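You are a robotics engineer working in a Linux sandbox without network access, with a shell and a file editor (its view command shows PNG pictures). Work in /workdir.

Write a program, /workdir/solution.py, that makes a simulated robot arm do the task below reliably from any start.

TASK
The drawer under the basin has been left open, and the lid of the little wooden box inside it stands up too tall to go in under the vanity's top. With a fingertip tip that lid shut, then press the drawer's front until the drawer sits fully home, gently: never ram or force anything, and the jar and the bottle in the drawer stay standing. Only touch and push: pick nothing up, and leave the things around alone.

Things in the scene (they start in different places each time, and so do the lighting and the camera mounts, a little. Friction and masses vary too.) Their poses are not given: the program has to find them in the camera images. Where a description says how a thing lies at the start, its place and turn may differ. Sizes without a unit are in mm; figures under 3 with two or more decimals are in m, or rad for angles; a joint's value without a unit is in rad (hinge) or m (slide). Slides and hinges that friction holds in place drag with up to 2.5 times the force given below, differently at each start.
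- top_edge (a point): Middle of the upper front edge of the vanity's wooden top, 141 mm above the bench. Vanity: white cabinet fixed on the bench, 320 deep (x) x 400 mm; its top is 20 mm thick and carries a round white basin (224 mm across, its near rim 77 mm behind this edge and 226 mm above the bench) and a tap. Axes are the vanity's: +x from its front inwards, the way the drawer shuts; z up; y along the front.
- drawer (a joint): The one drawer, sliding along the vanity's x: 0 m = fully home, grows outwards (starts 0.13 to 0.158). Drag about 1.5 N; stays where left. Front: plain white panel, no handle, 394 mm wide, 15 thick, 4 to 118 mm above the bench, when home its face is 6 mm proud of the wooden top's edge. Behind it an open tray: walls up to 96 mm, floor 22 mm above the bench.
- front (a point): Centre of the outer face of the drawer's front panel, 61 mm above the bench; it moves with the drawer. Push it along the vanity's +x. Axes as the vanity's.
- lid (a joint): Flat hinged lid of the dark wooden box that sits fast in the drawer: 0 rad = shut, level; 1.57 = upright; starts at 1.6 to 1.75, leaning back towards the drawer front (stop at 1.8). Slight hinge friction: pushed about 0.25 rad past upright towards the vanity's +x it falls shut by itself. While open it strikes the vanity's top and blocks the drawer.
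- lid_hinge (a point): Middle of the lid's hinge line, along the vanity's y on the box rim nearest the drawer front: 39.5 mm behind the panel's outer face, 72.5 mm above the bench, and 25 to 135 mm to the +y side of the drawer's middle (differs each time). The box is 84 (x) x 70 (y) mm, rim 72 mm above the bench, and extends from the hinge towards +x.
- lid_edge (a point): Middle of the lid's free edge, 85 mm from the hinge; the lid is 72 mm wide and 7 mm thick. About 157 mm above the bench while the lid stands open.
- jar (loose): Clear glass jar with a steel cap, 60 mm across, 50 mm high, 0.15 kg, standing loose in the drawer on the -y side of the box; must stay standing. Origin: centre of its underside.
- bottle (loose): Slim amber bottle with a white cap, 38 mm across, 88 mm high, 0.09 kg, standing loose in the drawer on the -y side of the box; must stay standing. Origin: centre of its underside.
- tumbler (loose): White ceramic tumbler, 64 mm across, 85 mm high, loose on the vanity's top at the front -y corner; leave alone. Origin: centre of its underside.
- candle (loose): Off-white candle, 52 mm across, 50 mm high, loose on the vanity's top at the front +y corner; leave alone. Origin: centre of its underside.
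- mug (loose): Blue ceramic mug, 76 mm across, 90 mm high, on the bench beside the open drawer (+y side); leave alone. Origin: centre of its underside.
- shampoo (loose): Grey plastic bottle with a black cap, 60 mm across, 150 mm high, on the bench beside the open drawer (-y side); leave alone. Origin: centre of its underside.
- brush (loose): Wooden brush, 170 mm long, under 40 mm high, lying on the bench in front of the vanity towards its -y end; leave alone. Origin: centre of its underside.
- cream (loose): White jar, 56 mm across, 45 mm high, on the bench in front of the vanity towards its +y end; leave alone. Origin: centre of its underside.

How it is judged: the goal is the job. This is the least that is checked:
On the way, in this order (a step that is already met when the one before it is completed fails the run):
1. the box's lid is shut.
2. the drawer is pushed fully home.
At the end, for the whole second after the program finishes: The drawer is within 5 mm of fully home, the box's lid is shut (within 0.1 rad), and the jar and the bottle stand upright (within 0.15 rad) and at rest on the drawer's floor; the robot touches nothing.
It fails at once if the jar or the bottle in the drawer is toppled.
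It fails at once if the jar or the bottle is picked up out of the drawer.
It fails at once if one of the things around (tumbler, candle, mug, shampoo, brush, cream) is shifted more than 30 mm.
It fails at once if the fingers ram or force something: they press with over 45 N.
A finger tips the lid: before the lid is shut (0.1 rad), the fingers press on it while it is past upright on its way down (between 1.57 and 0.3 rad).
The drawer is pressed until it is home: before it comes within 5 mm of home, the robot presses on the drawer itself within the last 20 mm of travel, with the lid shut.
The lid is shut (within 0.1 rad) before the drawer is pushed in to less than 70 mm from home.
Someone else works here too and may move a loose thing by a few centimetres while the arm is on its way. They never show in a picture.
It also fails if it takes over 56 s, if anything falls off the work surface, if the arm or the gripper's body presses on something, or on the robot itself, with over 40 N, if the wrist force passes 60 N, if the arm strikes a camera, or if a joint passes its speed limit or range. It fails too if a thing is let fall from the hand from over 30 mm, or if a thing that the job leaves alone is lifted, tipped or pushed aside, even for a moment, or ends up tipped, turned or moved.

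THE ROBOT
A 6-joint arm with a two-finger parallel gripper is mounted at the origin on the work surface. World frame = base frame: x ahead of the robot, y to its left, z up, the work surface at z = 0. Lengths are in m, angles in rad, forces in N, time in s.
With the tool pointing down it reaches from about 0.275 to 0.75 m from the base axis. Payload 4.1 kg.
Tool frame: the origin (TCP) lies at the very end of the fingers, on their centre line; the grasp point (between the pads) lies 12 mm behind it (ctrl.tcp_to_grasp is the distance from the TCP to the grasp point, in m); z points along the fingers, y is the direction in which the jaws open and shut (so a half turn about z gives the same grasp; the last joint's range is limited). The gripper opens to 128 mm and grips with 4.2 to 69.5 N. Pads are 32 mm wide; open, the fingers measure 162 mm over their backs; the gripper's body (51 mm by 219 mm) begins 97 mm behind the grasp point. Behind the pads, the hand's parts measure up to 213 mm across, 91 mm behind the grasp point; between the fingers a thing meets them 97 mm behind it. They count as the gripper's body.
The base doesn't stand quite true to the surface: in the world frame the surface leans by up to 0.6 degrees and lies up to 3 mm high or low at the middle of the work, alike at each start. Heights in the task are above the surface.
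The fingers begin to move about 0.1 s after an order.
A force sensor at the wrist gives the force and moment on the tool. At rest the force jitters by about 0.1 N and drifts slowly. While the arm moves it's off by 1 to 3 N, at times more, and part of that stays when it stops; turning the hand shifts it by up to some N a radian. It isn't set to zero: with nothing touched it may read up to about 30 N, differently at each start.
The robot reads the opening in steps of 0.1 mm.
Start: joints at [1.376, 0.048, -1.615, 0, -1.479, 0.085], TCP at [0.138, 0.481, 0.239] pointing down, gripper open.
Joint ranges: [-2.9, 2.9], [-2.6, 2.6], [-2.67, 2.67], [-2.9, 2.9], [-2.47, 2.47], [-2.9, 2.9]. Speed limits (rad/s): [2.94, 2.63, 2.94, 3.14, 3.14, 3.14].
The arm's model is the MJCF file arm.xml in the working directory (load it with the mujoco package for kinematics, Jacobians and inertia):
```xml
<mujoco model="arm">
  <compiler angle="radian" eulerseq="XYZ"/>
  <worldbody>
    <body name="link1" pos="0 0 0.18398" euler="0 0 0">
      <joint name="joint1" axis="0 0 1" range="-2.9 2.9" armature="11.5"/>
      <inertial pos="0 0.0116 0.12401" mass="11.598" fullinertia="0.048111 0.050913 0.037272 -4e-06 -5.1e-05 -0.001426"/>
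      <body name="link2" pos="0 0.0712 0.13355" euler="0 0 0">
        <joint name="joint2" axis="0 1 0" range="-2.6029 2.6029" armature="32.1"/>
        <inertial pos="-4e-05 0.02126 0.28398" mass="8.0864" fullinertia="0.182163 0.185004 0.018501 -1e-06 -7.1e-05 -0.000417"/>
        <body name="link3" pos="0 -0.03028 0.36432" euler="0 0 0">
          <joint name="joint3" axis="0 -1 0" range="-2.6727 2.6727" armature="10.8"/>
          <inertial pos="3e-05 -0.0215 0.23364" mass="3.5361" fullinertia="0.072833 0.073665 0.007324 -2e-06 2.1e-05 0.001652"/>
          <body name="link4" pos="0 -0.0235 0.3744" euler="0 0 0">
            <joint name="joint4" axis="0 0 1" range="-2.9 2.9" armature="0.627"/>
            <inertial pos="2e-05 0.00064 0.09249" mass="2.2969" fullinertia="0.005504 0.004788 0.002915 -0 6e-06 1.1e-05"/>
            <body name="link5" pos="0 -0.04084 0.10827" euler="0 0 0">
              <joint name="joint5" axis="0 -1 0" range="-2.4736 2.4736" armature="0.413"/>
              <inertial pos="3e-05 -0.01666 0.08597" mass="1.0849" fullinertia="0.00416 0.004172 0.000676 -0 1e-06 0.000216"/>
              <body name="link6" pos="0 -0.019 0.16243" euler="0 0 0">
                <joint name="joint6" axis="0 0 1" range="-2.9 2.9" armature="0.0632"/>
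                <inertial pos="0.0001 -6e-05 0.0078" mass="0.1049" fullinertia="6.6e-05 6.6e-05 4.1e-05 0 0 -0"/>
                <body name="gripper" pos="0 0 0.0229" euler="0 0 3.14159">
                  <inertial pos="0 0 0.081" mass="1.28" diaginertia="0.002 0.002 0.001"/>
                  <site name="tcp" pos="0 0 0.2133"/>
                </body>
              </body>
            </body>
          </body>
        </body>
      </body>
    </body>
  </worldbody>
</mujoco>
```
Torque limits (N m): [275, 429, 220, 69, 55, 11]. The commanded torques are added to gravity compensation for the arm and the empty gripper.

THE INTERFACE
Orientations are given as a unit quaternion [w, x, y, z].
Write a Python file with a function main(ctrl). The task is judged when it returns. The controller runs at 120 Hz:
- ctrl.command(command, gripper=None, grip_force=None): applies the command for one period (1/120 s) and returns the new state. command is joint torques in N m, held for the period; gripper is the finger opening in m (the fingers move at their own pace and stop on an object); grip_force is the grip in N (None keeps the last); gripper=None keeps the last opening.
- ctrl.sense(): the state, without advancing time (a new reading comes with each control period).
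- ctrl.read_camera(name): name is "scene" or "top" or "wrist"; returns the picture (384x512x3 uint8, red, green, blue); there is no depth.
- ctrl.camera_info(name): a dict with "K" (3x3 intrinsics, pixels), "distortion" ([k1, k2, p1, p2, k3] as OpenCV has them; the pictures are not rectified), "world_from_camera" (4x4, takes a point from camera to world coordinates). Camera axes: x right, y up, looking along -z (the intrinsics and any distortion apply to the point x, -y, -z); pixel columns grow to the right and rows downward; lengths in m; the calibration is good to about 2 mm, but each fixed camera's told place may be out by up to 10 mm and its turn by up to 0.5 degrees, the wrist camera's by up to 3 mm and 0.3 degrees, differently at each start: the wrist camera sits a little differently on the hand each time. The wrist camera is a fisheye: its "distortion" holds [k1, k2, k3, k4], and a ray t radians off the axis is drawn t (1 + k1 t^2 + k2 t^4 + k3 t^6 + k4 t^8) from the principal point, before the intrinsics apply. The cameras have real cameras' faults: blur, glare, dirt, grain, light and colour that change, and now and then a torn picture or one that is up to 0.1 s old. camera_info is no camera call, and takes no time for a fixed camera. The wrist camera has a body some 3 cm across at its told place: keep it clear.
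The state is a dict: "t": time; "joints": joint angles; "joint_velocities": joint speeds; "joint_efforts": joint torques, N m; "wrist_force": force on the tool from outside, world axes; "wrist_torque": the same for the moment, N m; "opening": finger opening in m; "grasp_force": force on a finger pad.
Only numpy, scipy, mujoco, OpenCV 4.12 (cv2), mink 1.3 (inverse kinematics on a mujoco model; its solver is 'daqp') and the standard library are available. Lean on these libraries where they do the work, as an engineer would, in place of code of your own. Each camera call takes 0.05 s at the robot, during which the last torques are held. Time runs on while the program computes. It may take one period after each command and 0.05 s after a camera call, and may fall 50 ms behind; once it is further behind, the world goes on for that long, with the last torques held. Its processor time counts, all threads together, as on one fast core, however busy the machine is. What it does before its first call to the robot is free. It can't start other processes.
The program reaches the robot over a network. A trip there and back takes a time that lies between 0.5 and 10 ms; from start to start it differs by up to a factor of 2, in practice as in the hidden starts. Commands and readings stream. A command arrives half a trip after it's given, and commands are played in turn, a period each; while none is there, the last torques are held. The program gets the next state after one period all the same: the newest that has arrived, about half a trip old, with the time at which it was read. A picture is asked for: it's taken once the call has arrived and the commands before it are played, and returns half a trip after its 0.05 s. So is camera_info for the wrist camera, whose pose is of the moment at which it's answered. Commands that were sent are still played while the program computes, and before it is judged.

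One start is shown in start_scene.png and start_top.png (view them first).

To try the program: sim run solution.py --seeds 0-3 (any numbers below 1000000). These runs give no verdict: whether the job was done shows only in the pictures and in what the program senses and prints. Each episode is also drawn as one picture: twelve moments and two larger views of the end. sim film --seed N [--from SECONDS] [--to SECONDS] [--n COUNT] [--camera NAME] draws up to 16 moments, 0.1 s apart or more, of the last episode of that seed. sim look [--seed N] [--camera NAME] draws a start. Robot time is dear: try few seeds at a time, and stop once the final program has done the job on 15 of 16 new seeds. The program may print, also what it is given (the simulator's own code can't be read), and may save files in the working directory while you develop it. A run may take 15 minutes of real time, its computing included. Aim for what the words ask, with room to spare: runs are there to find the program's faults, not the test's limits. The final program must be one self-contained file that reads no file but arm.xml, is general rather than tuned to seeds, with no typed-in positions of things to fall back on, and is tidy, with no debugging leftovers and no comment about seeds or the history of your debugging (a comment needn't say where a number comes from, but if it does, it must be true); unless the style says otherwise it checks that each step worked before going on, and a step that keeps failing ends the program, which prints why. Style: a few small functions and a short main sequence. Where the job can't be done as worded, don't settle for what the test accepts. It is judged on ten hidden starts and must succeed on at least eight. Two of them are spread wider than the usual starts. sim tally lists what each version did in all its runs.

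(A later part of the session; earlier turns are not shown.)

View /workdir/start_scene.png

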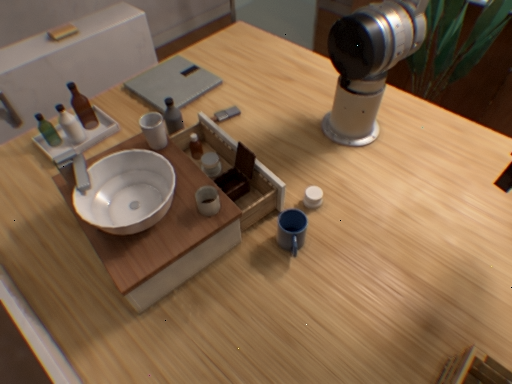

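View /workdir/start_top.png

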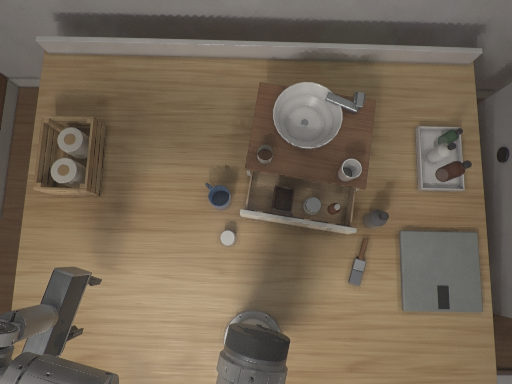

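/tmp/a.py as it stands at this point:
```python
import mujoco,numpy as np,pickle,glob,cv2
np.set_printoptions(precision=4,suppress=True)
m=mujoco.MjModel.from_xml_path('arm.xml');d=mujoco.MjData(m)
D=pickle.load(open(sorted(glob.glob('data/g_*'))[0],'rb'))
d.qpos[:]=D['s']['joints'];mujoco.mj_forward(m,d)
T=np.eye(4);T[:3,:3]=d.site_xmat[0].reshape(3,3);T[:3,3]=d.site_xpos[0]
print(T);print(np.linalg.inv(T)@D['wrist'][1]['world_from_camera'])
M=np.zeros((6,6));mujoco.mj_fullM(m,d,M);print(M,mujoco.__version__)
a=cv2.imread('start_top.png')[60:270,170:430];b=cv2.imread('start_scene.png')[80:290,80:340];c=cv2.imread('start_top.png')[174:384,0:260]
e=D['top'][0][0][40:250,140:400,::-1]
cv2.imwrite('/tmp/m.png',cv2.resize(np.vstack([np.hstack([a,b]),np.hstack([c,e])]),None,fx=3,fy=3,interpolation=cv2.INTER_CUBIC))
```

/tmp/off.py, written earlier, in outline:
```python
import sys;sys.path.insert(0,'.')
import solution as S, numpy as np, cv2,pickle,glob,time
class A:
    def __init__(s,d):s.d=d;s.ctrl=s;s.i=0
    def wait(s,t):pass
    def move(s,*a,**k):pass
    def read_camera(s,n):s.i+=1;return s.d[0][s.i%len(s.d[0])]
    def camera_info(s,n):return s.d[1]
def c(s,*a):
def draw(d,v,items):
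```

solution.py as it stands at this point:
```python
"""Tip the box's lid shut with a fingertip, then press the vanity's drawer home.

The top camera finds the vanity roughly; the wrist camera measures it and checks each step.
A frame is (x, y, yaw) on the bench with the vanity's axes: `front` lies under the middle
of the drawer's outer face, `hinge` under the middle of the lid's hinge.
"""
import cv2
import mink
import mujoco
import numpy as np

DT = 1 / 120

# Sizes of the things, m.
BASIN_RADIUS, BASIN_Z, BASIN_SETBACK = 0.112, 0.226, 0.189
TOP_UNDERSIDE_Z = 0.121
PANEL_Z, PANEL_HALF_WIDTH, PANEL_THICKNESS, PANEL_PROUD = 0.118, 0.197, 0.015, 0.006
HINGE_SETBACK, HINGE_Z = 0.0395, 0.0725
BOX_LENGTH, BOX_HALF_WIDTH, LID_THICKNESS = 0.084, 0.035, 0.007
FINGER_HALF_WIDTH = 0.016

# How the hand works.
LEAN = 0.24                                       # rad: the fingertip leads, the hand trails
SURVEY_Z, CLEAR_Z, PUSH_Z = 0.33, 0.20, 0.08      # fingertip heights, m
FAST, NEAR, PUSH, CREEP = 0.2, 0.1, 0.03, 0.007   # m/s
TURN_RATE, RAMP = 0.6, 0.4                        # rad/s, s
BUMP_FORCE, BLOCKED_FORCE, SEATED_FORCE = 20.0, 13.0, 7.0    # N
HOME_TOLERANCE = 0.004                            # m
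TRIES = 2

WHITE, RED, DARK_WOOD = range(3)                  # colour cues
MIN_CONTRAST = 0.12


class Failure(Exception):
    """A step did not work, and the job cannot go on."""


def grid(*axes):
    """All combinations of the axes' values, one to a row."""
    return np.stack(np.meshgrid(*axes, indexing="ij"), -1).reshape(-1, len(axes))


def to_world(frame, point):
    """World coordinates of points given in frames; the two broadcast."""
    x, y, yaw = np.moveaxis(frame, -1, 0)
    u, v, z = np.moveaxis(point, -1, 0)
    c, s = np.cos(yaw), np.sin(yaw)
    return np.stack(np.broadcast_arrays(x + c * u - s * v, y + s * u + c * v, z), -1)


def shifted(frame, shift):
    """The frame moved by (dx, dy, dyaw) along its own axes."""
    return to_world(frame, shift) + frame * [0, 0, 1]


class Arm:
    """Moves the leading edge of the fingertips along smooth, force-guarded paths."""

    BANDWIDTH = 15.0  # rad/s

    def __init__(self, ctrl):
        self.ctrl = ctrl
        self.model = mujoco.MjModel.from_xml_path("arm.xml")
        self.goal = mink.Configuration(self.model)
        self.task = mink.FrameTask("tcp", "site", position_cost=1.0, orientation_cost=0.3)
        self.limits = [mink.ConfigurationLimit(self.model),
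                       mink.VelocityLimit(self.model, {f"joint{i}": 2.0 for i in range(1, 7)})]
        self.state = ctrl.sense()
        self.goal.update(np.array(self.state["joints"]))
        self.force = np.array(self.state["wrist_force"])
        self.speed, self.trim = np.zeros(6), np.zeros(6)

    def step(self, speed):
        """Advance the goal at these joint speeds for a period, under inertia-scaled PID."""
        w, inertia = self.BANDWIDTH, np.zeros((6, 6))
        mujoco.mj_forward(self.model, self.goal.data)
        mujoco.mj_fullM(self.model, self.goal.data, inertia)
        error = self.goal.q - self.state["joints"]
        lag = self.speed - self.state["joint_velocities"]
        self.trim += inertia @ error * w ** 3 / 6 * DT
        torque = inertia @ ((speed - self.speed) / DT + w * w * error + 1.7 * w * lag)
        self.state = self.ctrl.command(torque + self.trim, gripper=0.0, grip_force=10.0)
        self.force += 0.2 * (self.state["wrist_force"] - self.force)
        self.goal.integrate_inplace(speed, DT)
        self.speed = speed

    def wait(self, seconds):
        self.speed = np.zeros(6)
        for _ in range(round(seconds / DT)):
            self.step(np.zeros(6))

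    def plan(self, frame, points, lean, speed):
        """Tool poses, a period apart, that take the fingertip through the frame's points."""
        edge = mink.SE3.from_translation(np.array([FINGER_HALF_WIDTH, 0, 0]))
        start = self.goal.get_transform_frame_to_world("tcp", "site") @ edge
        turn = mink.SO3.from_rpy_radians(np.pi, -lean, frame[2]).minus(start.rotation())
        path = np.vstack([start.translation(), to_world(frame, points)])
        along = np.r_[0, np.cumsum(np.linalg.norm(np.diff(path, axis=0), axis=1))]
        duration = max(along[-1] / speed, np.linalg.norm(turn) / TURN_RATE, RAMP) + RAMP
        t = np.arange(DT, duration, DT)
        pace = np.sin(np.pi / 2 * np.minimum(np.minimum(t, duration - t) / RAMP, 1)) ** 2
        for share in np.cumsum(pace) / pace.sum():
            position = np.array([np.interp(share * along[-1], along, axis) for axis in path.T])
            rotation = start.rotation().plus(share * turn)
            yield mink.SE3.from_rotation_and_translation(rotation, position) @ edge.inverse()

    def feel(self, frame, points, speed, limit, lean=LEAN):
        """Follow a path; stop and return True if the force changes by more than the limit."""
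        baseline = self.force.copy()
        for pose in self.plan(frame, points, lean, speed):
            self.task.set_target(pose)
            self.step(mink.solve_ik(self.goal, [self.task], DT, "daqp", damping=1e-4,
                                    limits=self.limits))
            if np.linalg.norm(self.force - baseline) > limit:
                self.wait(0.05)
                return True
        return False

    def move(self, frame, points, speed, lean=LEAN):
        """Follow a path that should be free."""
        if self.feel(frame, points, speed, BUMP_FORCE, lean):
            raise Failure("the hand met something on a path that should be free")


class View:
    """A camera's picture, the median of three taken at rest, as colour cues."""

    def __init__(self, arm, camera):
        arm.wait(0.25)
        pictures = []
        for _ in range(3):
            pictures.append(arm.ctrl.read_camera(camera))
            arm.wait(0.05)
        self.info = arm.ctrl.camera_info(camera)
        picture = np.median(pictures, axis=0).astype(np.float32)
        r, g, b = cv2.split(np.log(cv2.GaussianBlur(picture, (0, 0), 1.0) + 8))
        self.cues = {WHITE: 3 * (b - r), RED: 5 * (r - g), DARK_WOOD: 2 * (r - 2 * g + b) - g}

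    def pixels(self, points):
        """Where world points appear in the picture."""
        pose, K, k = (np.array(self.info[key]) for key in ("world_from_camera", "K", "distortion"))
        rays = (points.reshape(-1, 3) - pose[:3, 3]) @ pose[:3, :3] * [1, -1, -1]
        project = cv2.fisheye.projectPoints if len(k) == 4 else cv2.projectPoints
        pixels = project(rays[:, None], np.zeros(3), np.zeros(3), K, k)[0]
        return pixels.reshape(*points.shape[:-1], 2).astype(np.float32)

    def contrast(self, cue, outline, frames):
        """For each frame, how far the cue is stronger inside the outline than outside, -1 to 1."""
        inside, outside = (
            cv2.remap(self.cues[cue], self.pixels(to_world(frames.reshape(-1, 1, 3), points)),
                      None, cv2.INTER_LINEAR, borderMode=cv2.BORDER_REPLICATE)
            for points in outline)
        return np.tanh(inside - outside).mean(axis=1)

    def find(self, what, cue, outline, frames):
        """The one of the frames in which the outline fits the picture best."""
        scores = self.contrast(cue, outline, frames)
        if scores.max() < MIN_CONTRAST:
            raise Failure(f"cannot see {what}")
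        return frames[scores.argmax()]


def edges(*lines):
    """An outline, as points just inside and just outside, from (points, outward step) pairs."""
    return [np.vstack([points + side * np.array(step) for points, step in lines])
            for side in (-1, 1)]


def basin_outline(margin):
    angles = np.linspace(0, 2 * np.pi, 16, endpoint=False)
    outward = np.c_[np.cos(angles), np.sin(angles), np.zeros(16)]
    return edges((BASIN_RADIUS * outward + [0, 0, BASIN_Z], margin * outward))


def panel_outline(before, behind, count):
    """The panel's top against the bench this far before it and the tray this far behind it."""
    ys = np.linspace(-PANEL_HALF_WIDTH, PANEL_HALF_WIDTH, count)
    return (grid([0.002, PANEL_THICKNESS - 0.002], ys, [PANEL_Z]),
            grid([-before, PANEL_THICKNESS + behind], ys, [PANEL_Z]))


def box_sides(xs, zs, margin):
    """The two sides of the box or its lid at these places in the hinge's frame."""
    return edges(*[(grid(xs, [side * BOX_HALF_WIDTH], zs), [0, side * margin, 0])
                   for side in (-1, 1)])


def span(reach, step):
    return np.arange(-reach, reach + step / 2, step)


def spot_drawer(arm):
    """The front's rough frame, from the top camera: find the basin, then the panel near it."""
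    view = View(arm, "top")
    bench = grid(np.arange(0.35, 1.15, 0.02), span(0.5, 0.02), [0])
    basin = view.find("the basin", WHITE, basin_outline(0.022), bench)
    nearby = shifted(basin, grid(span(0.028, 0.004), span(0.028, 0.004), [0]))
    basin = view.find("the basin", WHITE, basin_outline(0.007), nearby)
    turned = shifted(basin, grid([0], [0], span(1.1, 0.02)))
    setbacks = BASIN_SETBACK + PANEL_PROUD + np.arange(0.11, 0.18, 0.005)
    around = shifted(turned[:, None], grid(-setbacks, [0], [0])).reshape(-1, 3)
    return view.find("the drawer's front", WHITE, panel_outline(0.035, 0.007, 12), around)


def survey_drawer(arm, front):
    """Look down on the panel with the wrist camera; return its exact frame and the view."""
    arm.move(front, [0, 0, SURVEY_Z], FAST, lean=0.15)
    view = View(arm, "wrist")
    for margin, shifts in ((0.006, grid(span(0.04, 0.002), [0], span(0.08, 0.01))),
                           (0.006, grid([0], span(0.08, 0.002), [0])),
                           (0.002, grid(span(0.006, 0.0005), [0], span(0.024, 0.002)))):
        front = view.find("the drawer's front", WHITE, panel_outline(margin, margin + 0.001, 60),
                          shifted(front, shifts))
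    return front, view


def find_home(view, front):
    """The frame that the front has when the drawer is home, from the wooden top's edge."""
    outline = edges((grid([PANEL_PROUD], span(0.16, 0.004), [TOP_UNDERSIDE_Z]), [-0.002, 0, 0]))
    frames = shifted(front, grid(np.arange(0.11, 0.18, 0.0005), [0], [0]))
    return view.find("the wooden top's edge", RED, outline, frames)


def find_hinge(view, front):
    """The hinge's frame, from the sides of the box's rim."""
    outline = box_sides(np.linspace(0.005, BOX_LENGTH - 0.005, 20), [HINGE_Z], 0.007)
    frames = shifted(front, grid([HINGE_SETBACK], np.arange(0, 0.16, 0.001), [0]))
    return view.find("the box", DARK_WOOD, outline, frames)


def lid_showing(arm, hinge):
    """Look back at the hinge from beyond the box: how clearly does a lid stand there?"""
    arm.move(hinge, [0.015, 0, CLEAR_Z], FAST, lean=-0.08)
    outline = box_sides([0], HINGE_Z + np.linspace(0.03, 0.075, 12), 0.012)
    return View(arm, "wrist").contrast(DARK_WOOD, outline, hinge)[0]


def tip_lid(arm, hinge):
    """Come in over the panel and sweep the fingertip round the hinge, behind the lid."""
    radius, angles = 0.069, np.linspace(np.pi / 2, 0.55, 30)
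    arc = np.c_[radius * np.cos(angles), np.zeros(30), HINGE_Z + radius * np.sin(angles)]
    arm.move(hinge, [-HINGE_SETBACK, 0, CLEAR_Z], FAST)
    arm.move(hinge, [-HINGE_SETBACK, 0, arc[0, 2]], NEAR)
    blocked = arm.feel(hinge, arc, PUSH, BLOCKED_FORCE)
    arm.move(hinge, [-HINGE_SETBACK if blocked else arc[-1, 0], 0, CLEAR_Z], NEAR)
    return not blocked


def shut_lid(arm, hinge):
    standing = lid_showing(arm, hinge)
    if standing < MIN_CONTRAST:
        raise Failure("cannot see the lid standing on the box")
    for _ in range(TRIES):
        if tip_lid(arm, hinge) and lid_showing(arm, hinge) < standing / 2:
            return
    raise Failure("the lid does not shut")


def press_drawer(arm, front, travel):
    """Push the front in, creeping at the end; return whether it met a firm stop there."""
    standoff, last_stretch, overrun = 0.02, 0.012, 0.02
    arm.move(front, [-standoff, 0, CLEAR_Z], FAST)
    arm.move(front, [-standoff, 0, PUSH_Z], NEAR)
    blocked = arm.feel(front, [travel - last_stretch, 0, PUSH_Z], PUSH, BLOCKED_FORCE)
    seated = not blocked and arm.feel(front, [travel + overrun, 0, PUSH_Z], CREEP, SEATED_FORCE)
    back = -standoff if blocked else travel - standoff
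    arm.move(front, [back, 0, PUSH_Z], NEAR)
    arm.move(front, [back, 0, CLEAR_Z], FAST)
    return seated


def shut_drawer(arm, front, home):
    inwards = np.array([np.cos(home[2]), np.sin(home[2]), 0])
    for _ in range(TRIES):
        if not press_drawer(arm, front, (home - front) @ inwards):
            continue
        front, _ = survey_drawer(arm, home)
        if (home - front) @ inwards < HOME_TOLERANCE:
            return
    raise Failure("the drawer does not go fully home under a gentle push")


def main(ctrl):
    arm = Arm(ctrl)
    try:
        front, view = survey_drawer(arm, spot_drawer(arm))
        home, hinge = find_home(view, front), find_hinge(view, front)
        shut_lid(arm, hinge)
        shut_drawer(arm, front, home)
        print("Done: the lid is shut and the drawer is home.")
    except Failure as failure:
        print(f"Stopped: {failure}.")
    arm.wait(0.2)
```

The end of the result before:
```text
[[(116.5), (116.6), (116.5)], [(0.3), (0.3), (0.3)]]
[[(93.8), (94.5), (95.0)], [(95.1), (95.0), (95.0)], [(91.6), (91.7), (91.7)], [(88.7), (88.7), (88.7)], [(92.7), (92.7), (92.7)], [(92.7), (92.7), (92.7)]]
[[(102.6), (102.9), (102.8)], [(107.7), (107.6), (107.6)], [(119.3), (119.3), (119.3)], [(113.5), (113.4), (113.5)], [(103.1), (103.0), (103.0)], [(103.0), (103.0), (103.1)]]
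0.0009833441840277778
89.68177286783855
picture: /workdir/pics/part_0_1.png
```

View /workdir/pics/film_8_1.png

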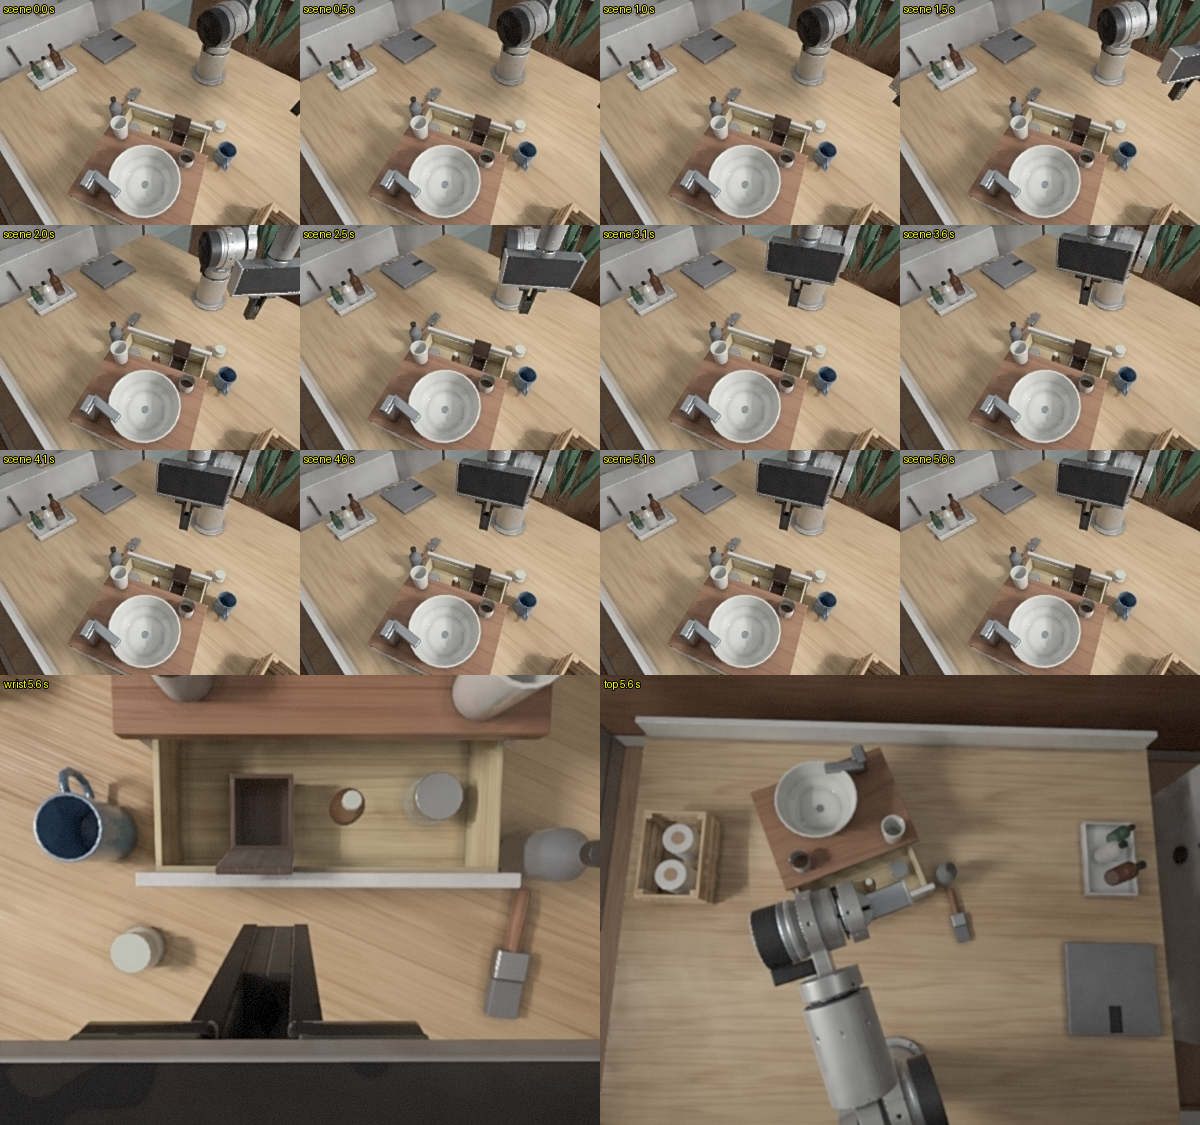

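```bash
cd /workdir; for s in $(seq 0 39); do p=$(sim look --seed $s --camera wrist | cut -d' ' -f2); cp $p data/wrist_$s.png; done; for s in $(seq 0 19); do p=$(sim look --seed $s --camera scene | cut -d' ' -f2); cp $p data/scene_$s.png; done
python - <<'E'
import cv2,numpy as np
w=[cv2.imread(f'data/wrist_{i}.png') for i in range(40)];print([(i,int(x.mean())) for i,x in enumerate(w)])
w=[cv2.resize(x,(192,144)) for x in w]
cv2.imwrite('/tmp/m.png',np.vstack([np.hstack(w[i:i+8]) for i in range(0,40,8)]))
w=[cv2.imread(f'data/scene_{i}.png')[40:340,30:410] for i in range(20)]
cv2.imwrite('/tmp/f.png',np.vstack([np.hstack(w[i:i+5]) for i in range(0,20,5)]))
E
```

View /tmp/m.png

View /tmp/f.png

```text
[(0, 89), (1, 0), (2, 74), (3, 19), (4, 101), (5, 0), (6, 114), (7, 27), (8, 57), (9, 80), (10, 112), (11, 118), (12, 0), (13, 84), (14, 56), (15, 119), (16, 87), (17, 4), (18, 1), (19, 0), (20, 0), (21, 0), (22, 0), (23, 157), (24, 127), (25, 34), (26, 110), (27, 119), (28, 36), (29, 87), (30, 74), (31, 0), (32, 7), (33, 31), (34, 111), (35, 137), (36, 72), (37, 60), (38, 4), (39, 79)]
```

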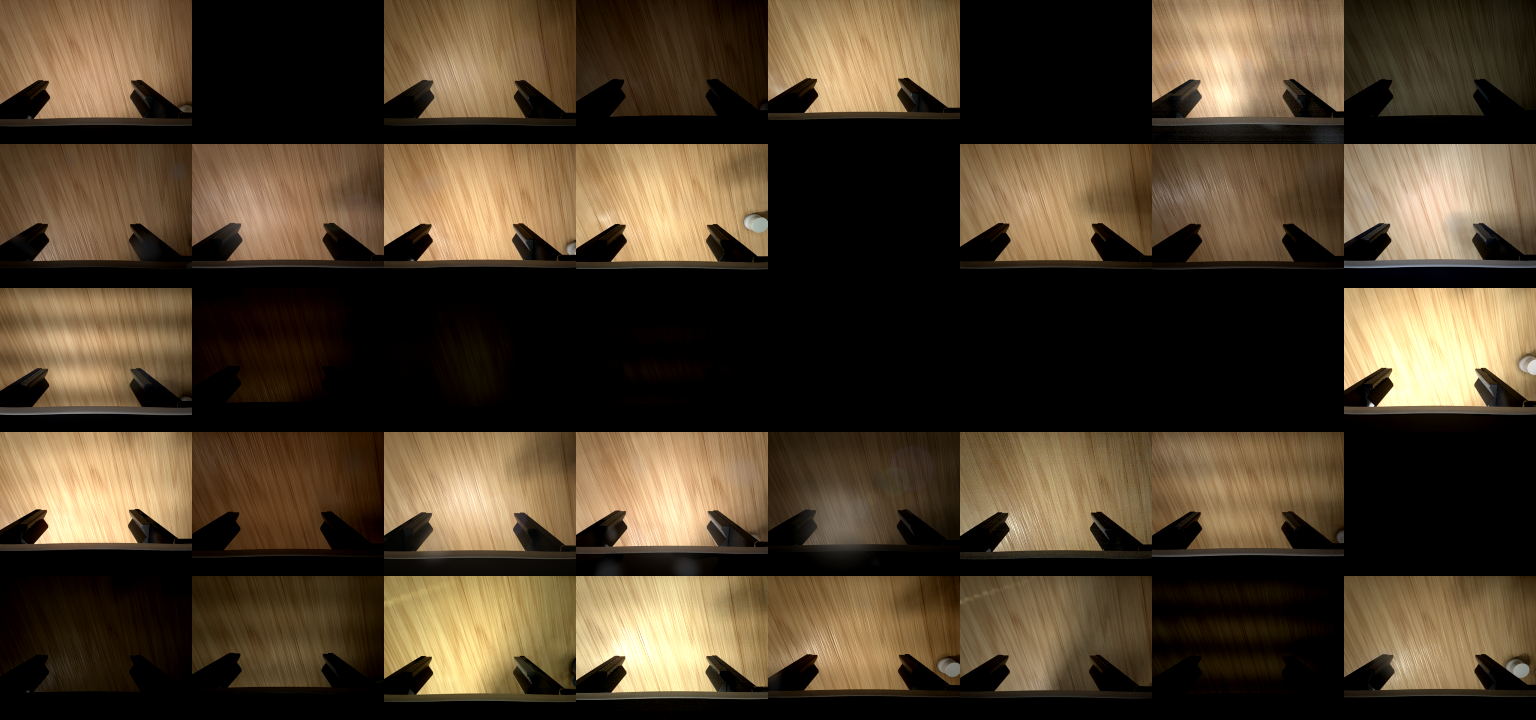

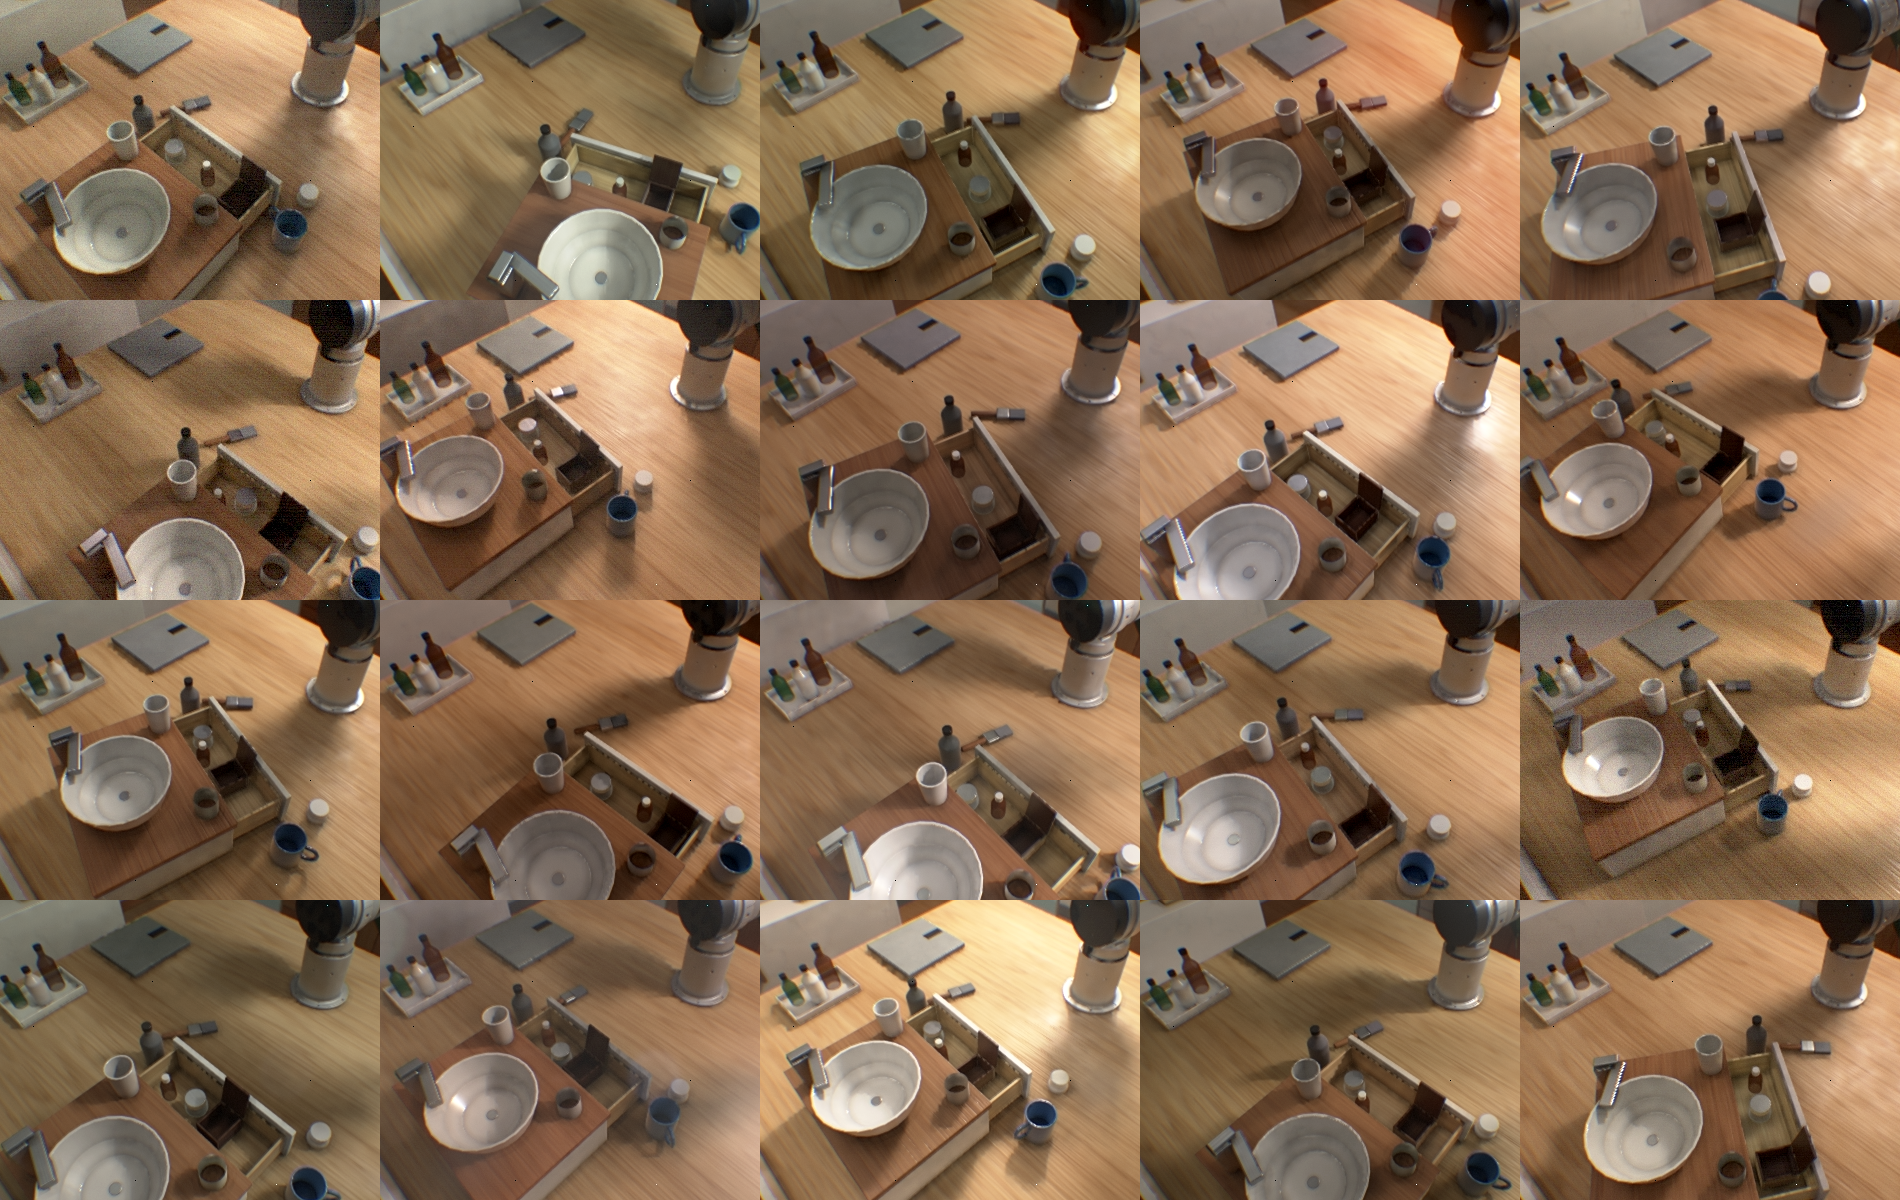

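```bash
cd /workdir; cp solution.py /tmp/sol_wrist.py; python - <<'E'
s=open('solution.py').read()
mid=s[s.index('class Failure'):s.index('class View')]
mid=mid.replace('''def to_world(''','''def span(reach, step):
    """Values from -reach to reach."""
    return np.arange(-reach, reach + step / 2, step)


def to_world(''')
mid=mid.replace("frame, points, lean, speed","frame, points, speed").replace("-lean,","-LEAN,").replace(", lean=LEAN","").replace("BUMP_FORCE, lean","BUMP_FORCE")
mid=mid.replace('''    def wait(self, seconds):
''','''    def wait(self, seconds):
        """Stop and hold still."""
''')
mid=mid.replace('''        self.speed, self.trim = np.zeros(6), np.zeros(6)
''','''        self.speed, self.trim = np.zeros(6), np.zeros(6)
        self.start = self.goal.get_transform_frame_to_world("tcp", "site").translation()
''')
head='''"""Tip the box's lid shut with a fingertip, then press the vanity's drawer home.

The two fixed cameras find the vanity and check each step; the drawer's stop is found by touch.
A frame is (x, y, yaw) on the bench with the vanity's axes: `front` lies under the middle
of the open drawer's outer face, `hinge` under the middle of the lid's hinge.
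Each camera keeps its own fit of `front`, so that its mounting error drops out of its checks;
the arm works from the mean of the two.
"""
import cv2
import mink
import mujoco
import numpy as np

DT = 1 / 120

# Sizes of the things, m; heights are (foot, top).
BASIN_RADIUS, BASIN_Z, BASIN_SETBACK = 0.112, 0.226, 0.189
TOP_HEIGHTS, TOP_HALF_WIDTH = (0.121, 0.141), 0.2
PANEL_HEIGHTS, PANEL_BACK_HEIGHTS = (0.004, 0.118), (0.096, 0.118)
PANEL_HALF_WIDTH, PANEL_THICKNESS, PANEL_PROUD = 0.197, 0.015, 0.006
BOX_HEIGHTS, BOX_LENGTH, BOX_HALF_WIDTH = (0.022, 0.072), 0.084, 0.035
HINGE_SETBACK, HINGE_Z = 0.0395, 0.0725
FINGER_HALF_WIDTH = 0.016

# How the hand works.
LEAN = 0.24                                     # rad: the fingertip leads, the hand trails
CLEAR_Z, PUSH_Z, STANDOFF = 0.25, 0.08, 0.035   # m: fingertip heights, gap before the panel
FAST, NEAR, PUSH, CREEP = 0.2, 0.1, 0.03, 0.008              # m/s
TURN_RATE, RAMP = 0.6, 0.4                                   # rad/s, s
BUMP_FORCE, BLOCKED_FORCE, SEATED_FORCE = 20.0, 13.0, 7.0    # N
HOME_TOLERANCE = 0.004                                       # m
TRIES = 2

WHITE, RED_WOOD, DARK_WOOD = range(3)           # colour cues
MIN_CONTRAST = 0.1


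'''
tail='''class View:
    """A fixed camera's picture, the median of several, as colour cues.

    An outline is a list of (cue, points just inside an edge, points just outside it).
    """

    def __init__(self, arm, camera):
        pictures = []
        for _ in range(5):
            arm.wait(0.05)
            pictures.append(arm.ctrl.read_camera(camera))
        info = arm.ctrl.camera_info(camera)
        self.pose, self.K, self.distortion = (
            np.array(info[key]) for key in ("world_from_camera", "K", "distortion"))
        picture = np.median(pictures, axis=0).astype(np.float32)
        r, g, b = cv2.split(np.log(cv2.GaussianBlur(picture, (0, 0), 0.7) + 8))
        self.cues = {WHITE: 3 * (b - r), RED_WOOD: 5 * (r - g), DARK_WOOD: 2 * (r + b) - 5 * g}

    def pixels(self, points):
        """Where world points appear in the picture."""
        rays = (points.reshape(-1, 3) - self.pose[:3, 3]) @ self.pose[:3, :3] * [1, -1, -1]
        pixels, _ = cv2.projectPoints(rays, np.zeros(3), np.zeros(3), self.K, self.distortion)
        return pixels.reshape(*points.shape[:-1], 2).astype(np.float32)

    def edge(self, frame, cue, xs, ys, heights, outward):
        """Where an upright face ends in the picture: at its foot if it shows, else at its top."""
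        outward = np.array([*outward, 0])
        corner = np.array([xs[0], ys[0], 0])
        on, off = to_world(frame, [corner, corner + outward])
        shows = (self.pose[:3, 3] - on) @ (off - on) > 0
        points = grid(xs, ys, [heights[0] if shows else heights[1]])
        return cue, points - outward, points + outward

    def contrast(self, outline, frames):
        """For each frame, how much stronger the cues are inside the outline, from -1 to 1."""
        def read(cue, points):
            pixels = self.pixels(to_world(frames.reshape(-1, 1, 3), points))
            return cv2.remap(self.cues[cue], pixels, None, cv2.INTER_LINEAR,
                             borderMode=cv2.BORDER_REPLICATE)
        steps = [read(cue, inside) - read(cue, outside) for cue, inside, outside in outline]
        return np.tanh(np.hstack(steps)).mean(axis=1)


def basin_outline(margin):
    angles = np.linspace(0, 2 * np.pi, 16, endpoint=False)
    ring = np.c_[np.cos(angles), np.sin(angles), np.ones(16)]
    inner, outer = BASIN_RADIUS - margin, BASIN_RADIUS + margin
    return [(WHITE, ring * [inner, inner, BASIN_Z], ring * [outer, outer, BASIN_Z])]


def panel_face(view, front):
    return [view.edge(front, WHITE, [0], span(PANEL_HALF_WIDTH, 0.0197), PANEL_HEIGHTS, [-0.005, 0])]


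def panel_outline(view, front):
    return panel_face(view, front) + [
        view.edge(front, WHITE, [PANEL_THICKNESS], span(PANEL_HALF_WIDTH, 0.0197),
                  PANEL_BACK_HEIGHTS, [0.005, 0])]


def vanity_outline(view, front):
    """The panel and the two sides of the wooden top."""
    return panel_outline(view, front) + [
        view.edge(front, RED_WOOD, np.linspace(0.17, 0.44, 20), [side * TOP_HALF_WIDTH],
                  TOP_HEIGHTS, [0, side * 0.005]) for side in (-1, 1)]


def top_edge(view, home):
    return [view.edge(home, RED_WOOD, [PANEL_PROUD], span(0.18, 0.004), TOP_HEIGHTS, [-0.004, 0])]


def box_outline(view, hinge):
    return [view.edge(hinge, DARK_WOOD, np.linspace(0.005, BOX_LENGTH - 0.005, 15),
                      [side * BOX_HALF_WIDTH], BOX_HEIGHTS, [0, side * margin])
            for side in (-1, 1) for margin in (0.005, 0.012, 0.02)]


def lid_outline(angle):
    """The upper half of the lid at this angle against what lies to both sides of it."""
    radii, ys = grid(np.linspace(0.045, 0.08, 8), [-0.026, -0.018, -0.01, 0.01, 0.018, 0.026]).T
    inside = np.c_[radii * np.cos(angle), ys, HINGE_Z + radii * np.sin(angle)]
    return [(DARK_WOOD, inside, inside + np.outer(np.sign(ys), [0, BOX_HALF_WIDTH, 0]))]


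def best(what, candidates, scores):
    """The candidate with the highest contrast, if that is enough to go by."""
    if scores.max() < MIN_CONTRAST:
        raise Failure(f"cannot see {what}")
    return candidates[scores.argmax()]


def best_shift(what, outline, shifts, *sightings):
    """The shift at which the outline best fits all the (view, frame) sightings."""
    scores = [view.contrast(outline(view, frame), shifted(frame, shifts))
              for view, frame in sightings]
    return best(what, shifts, np.mean(scores, axis=0))


def spot_front(view):
    """The front's rough frame: find the basin on the bench, then the panel before it."""
    frames = grid(np.arange(0.35, 1.15, 0.02), span(0.5, 0.02), [0])
    basin = best("the basin", frames, view.contrast(basin_outline(0.022), frames))
    frames = shifted(basin, grid(span(0.028, 0.004), span(0.028, 0.004), [0]))
    basin = best("the basin", frames, view.contrast(basin_outline(0.007), frames))
    turned = shifted(basin, grid([0], [0], span(1.1, 0.02)))
    setbacks = BASIN_SETBACK + PANEL_PROUD + np.arange(0.11, 0.18, 0.004)
    frames = shifted(turned[:, None], grid(-setbacks, [0], [0])).reshape(-1, 3)
    return best("the drawer's front", frames, view.contrast(panel_outline(view, basin), frames))


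def fit_front(view, front):
    """The front's frame as this camera has it, refined from a rough one."""
    for outline, shifts in ((panel_outline, grid(span(0.045, 0.003), [0], span(0.06, 0.015))),
                            (vanity_outline, grid([0], span(0.06, 0.001), [0])),
                            (vanity_outline, grid(span(0.005, 0.001), [0], span(0.02, 0.004)))):
        front = shifted(front, best_shift("the drawer's front", outline, shifts, (view, front)))
    return front


def lid_contrast(view, hinge):
    """How clearly an open lid shows at the hinge."""
    return max(view.contrast(lid_outline(angle), hinge)[0] for angle in (1.6, 1.7, 1.8))


class Vanity:
    """What the cameras tell of the vanity: where it is, and whether lid and drawer are shut."""

    def __init__(self, arm):
        self.arm = arm
        top, scene = View(arm, "top"), View(arm, "scene")
        in_top = fit_front(top, spot_front(top))
        in_scene = fit_front(scene, in_top)
        both = (top, in_top), (scene, in_scene)
        to_home = best_shift("the wooden top's edge", top_edge,
                             grid(np.arange(0.11, 0.18, 0.0005), [0], [0]), *both)
        to_hinge = best_shift("the box", box_outline,
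                              grid([HINGE_SETBACK], np.arange(0.005, 0.155, 0.001), [0]), *both)
        self.front, self.travel = (in_top + in_scene) / 2, to_home[0]
        self.hinge = shifted(self.front, to_hinge)
        self.home_in_top, self.hinge_in_scene = shifted(in_top, to_home), shifted(in_scene, to_hinge)
        self.open_contrast = lid_contrast(scene, self.hinge_in_scene)
        if self.open_contrast < MIN_CONTRAST:
            raise Failure("cannot see the lid standing on the box")

    def lid_stands(self):
        return lid_contrast(View(self.arm, "scene"), self.hinge_in_scene) > self.open_contrast / 2

    def drawer_gap(self):
        """How far the drawer is from home; the arm must be out of the top camera's way."""
        return -best_shift("the drawer's front", panel_face,
                           grid(np.arange(-0.18, 0.01, 0.0005), [0], [0]),
                           (View(self.arm, "top"), self.home_in_top))[0]


def tip_lid(arm, hinge):
    """Stroke the fingertip through the lid's upper part, above all else in the drawer."""
    behind, beyond = -HINGE_SETBACK - 0.015, 0.06
    arm.move(hinge, [behind, 0, CLEAR_Z], FAST)
    arm.move(hinge, [behind, 0, 0.142], NEAR)
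    blocked = arm.feel(hinge, [[0.015, 0, 0.142], [beyond, 0, 0.126]], PUSH, BLOCKED_FORCE)
    arm.move(hinge, [behind if blocked else beyond, 0, 0.18], NEAR)
    return not blocked


def shut_lid(arm, vanity):
    for _ in range(TRIES):
        stroked = tip_lid(arm, vanity.hinge)
        arm.move(vanity.front, [-STANDOFF, 0, CLEAR_Z], FAST)
        if stroked and not vanity.lid_stands():
            return
    raise Failure("the lid does not shut")


def press_drawer(arm, front, start, home):
    """Push the panel from start to its stop, creeping at the end; return whether it met one."""
    last_stretch, overrun = 0.02, 0.035
    arm.move(front, [start - STANDOFF, 0, CLEAR_Z], FAST)
    arm.move(front, [start - STANDOFF, 0, PUSH_Z], NEAR)
    blocked = arm.feel(front, [home - last_stretch, 0, PUSH_Z], PUSH, BLOCKED_FORCE)
    stopped = blocked or arm.feel(front, [home + overrun, 0, PUSH_Z], CREEP, SEATED_FORCE)
    back = (start if blocked else home) - STANDOFF
    arm.move(front, [back, 0, PUSH_Z], NEAR)
    arm.move(front, [back - STANDOFF, 0, CLEAR_Z], FAST)
    return stopped


def shut_drawer(arm, vanity):
    gap = vanity.travel
    for _ in range(TRIES):
        stopped = press_drawer(arm, vanity.front, vanity.travel - gap, vanity.travel)
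        arm.move([*arm.start[:2], vanity.front[2]], [0, 0, CLEAR_Z], FAST)
        gap = vanity.drawer_gap()
        if stopped and gap < HOME_TOLERANCE:
            return gap
    raise Failure(f"the drawer does not seat: it looks {gap * 1000:.0f} mm from home")


def main(ctrl):
    arm = Arm(ctrl)
    try:
        vanity = Vanity(arm)
        shut_lid(arm, vanity)
        gap = shut_drawer(arm, vanity)
        print(f"Done: the lid is shut and the drawer is home (gap seen: {gap * 1000:.1f} mm).")
    except Failure as failure:
        print(f"Stopped: {failure}.")
    arm.wait(0.2)
'''
open('solution.py','w').write(head+mid+tail)
E
cat > /tmp/g.py <<'E'
import sys;sys.path[:0]=['.','/tmp']
from off import *
import sol_wrist as W, mujoco
m=mujoco.MjModel.from_xml_path('arm.xml');d=mujoco.MjData(m)
def fk(q):d.qpos[:]=q;mujoco.mj_kinematics(m,d);return d.site_xpos[0]+d.site_xmat[0].reshape(3,3)[:,0]*.016
class B(A):
    def read_camera(s,n):s.i+=1;return s.d[n][0][s.i%len(s.d[n][0])]
    def camera_info(s,n):return s.d[n][1]
def rel(a,b):c,s=np.cos(b[2]),np.sin(b[2]);e=a-b;return np.array([c*e[0]+s*e[1],-s*e[0]+c*e[1],e[2]])
def crop(x,fr,va):
    v=S.View(A(x),'');g=S.shifted(fr,rel(va.hinge,va.front));t=va.travel+.006
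    im=draw(x,v,[(fr,line(0,.118)),(fr,[[t+.32,-.2,.141],[t,-.2,.141],[t,.2,.141],[t+.32,.2,.141]]),(g,BOX),(g,[[0,-.036,.072],[-.009,-.036,.157],[-.009,.036,.157],[0,.036,.072]])])
    c=v.pixels(S.to_world(fr,np.array([[.08,0,.1]])))[0]*2;return cv2.getRectSubPix(im,(380,320),tuple(map(float,c)))
if __name__=='__main__':
  o=[]
  for f in sorted(glob.glob('data/[gl]_*')):
    D=pickle.load(open(f,'rb'));SC.clear();t=time.process_time();va=S.Vanity(B(D))
    print(va.front,va.travel,np.array([s.max() for s in SC]).round(2),time.process_time()-t)
    ft=S.shifted(va.home_in_top,[-va.travel,0,0]);fs=S.shifted(va.hinge_in_scene,rel(va.front,va.hinge))
    if 'A' in D:
        fr,v=W.survey_drawer(A(D['A']),va.front);print('  err top',rel(ft,fr),'scene',rel(fs,fr),'hinge',rel(va.hinge,W.find_hinge(v,fr)),np.linalg.norm(W.find_home(v,fr)-fr))
    o.append(np.vstack([crop(D['top'],ft,va),crop(D['scene'],fs,va)]))
  cv2.imwrite('/tmp/m.png',np.hstack(o))
E
python /tmp/g.py
```

View /tmp/m.png

```text
[0.4599 0.087  0.385 ] 0.138 [0.82 0.79 0.45 0.45 0.47 0.47 0.48 0.51 0.51 0.5  0.3  0.62 0.4  0.74 0.77 0.79] 0.2149847560000001
[ 0.469  -0.0305  0.0055] 0.15500000000000003 [0.74 0.71 0.37 0.37 0.33 0.33 0.5  0.51 0.51 0.46 0.27 0.1  0.79 0.73 0.81 0.76] 0.13051507900000003
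[0.4777 0.1297 0.062 ] 0.1325 [0.7  0.64 0.5  0.52 0.36 0.37 0.62 0.44 0.45 0.39 0.24 0.39 0.8  0.92 0.76 0.55] 0.12800258099999984
  err top [-0.0097  0.0029  0.003 ] scene [-0.0002 -0.0111  0.029 ] hinge [-0.0072  0.0105  0.016 ] 0.13600000000000007
[ 0.4474  0.0097 -0.271 ] 0.14550000000000002 [0.88 0.83 0.47 0.48 0.4  0.4  0.63 0.61 0.61 0.4  0.21 0.75 0.79 0.49 0.71 0.79] 0.14306131499999997
  err top [-0.004   0.0075 -0.01  ] scene [ 0.      0.0125 -0.01  ] hinge [-0.0016  0.0056 -0.01  ] 0.1450000000000001
[ 0.4783 -0.1526  0.116 ] 0.15250000000000002 [0.75 0.74 0.57 0.57 0.39 0.39 0.48 0.53 0.53 0.33 0.16 0.78 0.61 0.88 0.96 0.98] 0.1315822000000002
  err top [0.0065 0.001  0.    ] scene [-0.0025  0.007   0.    ] hinge [0.002 0.01  0.   ] 0.15150000000000002
```

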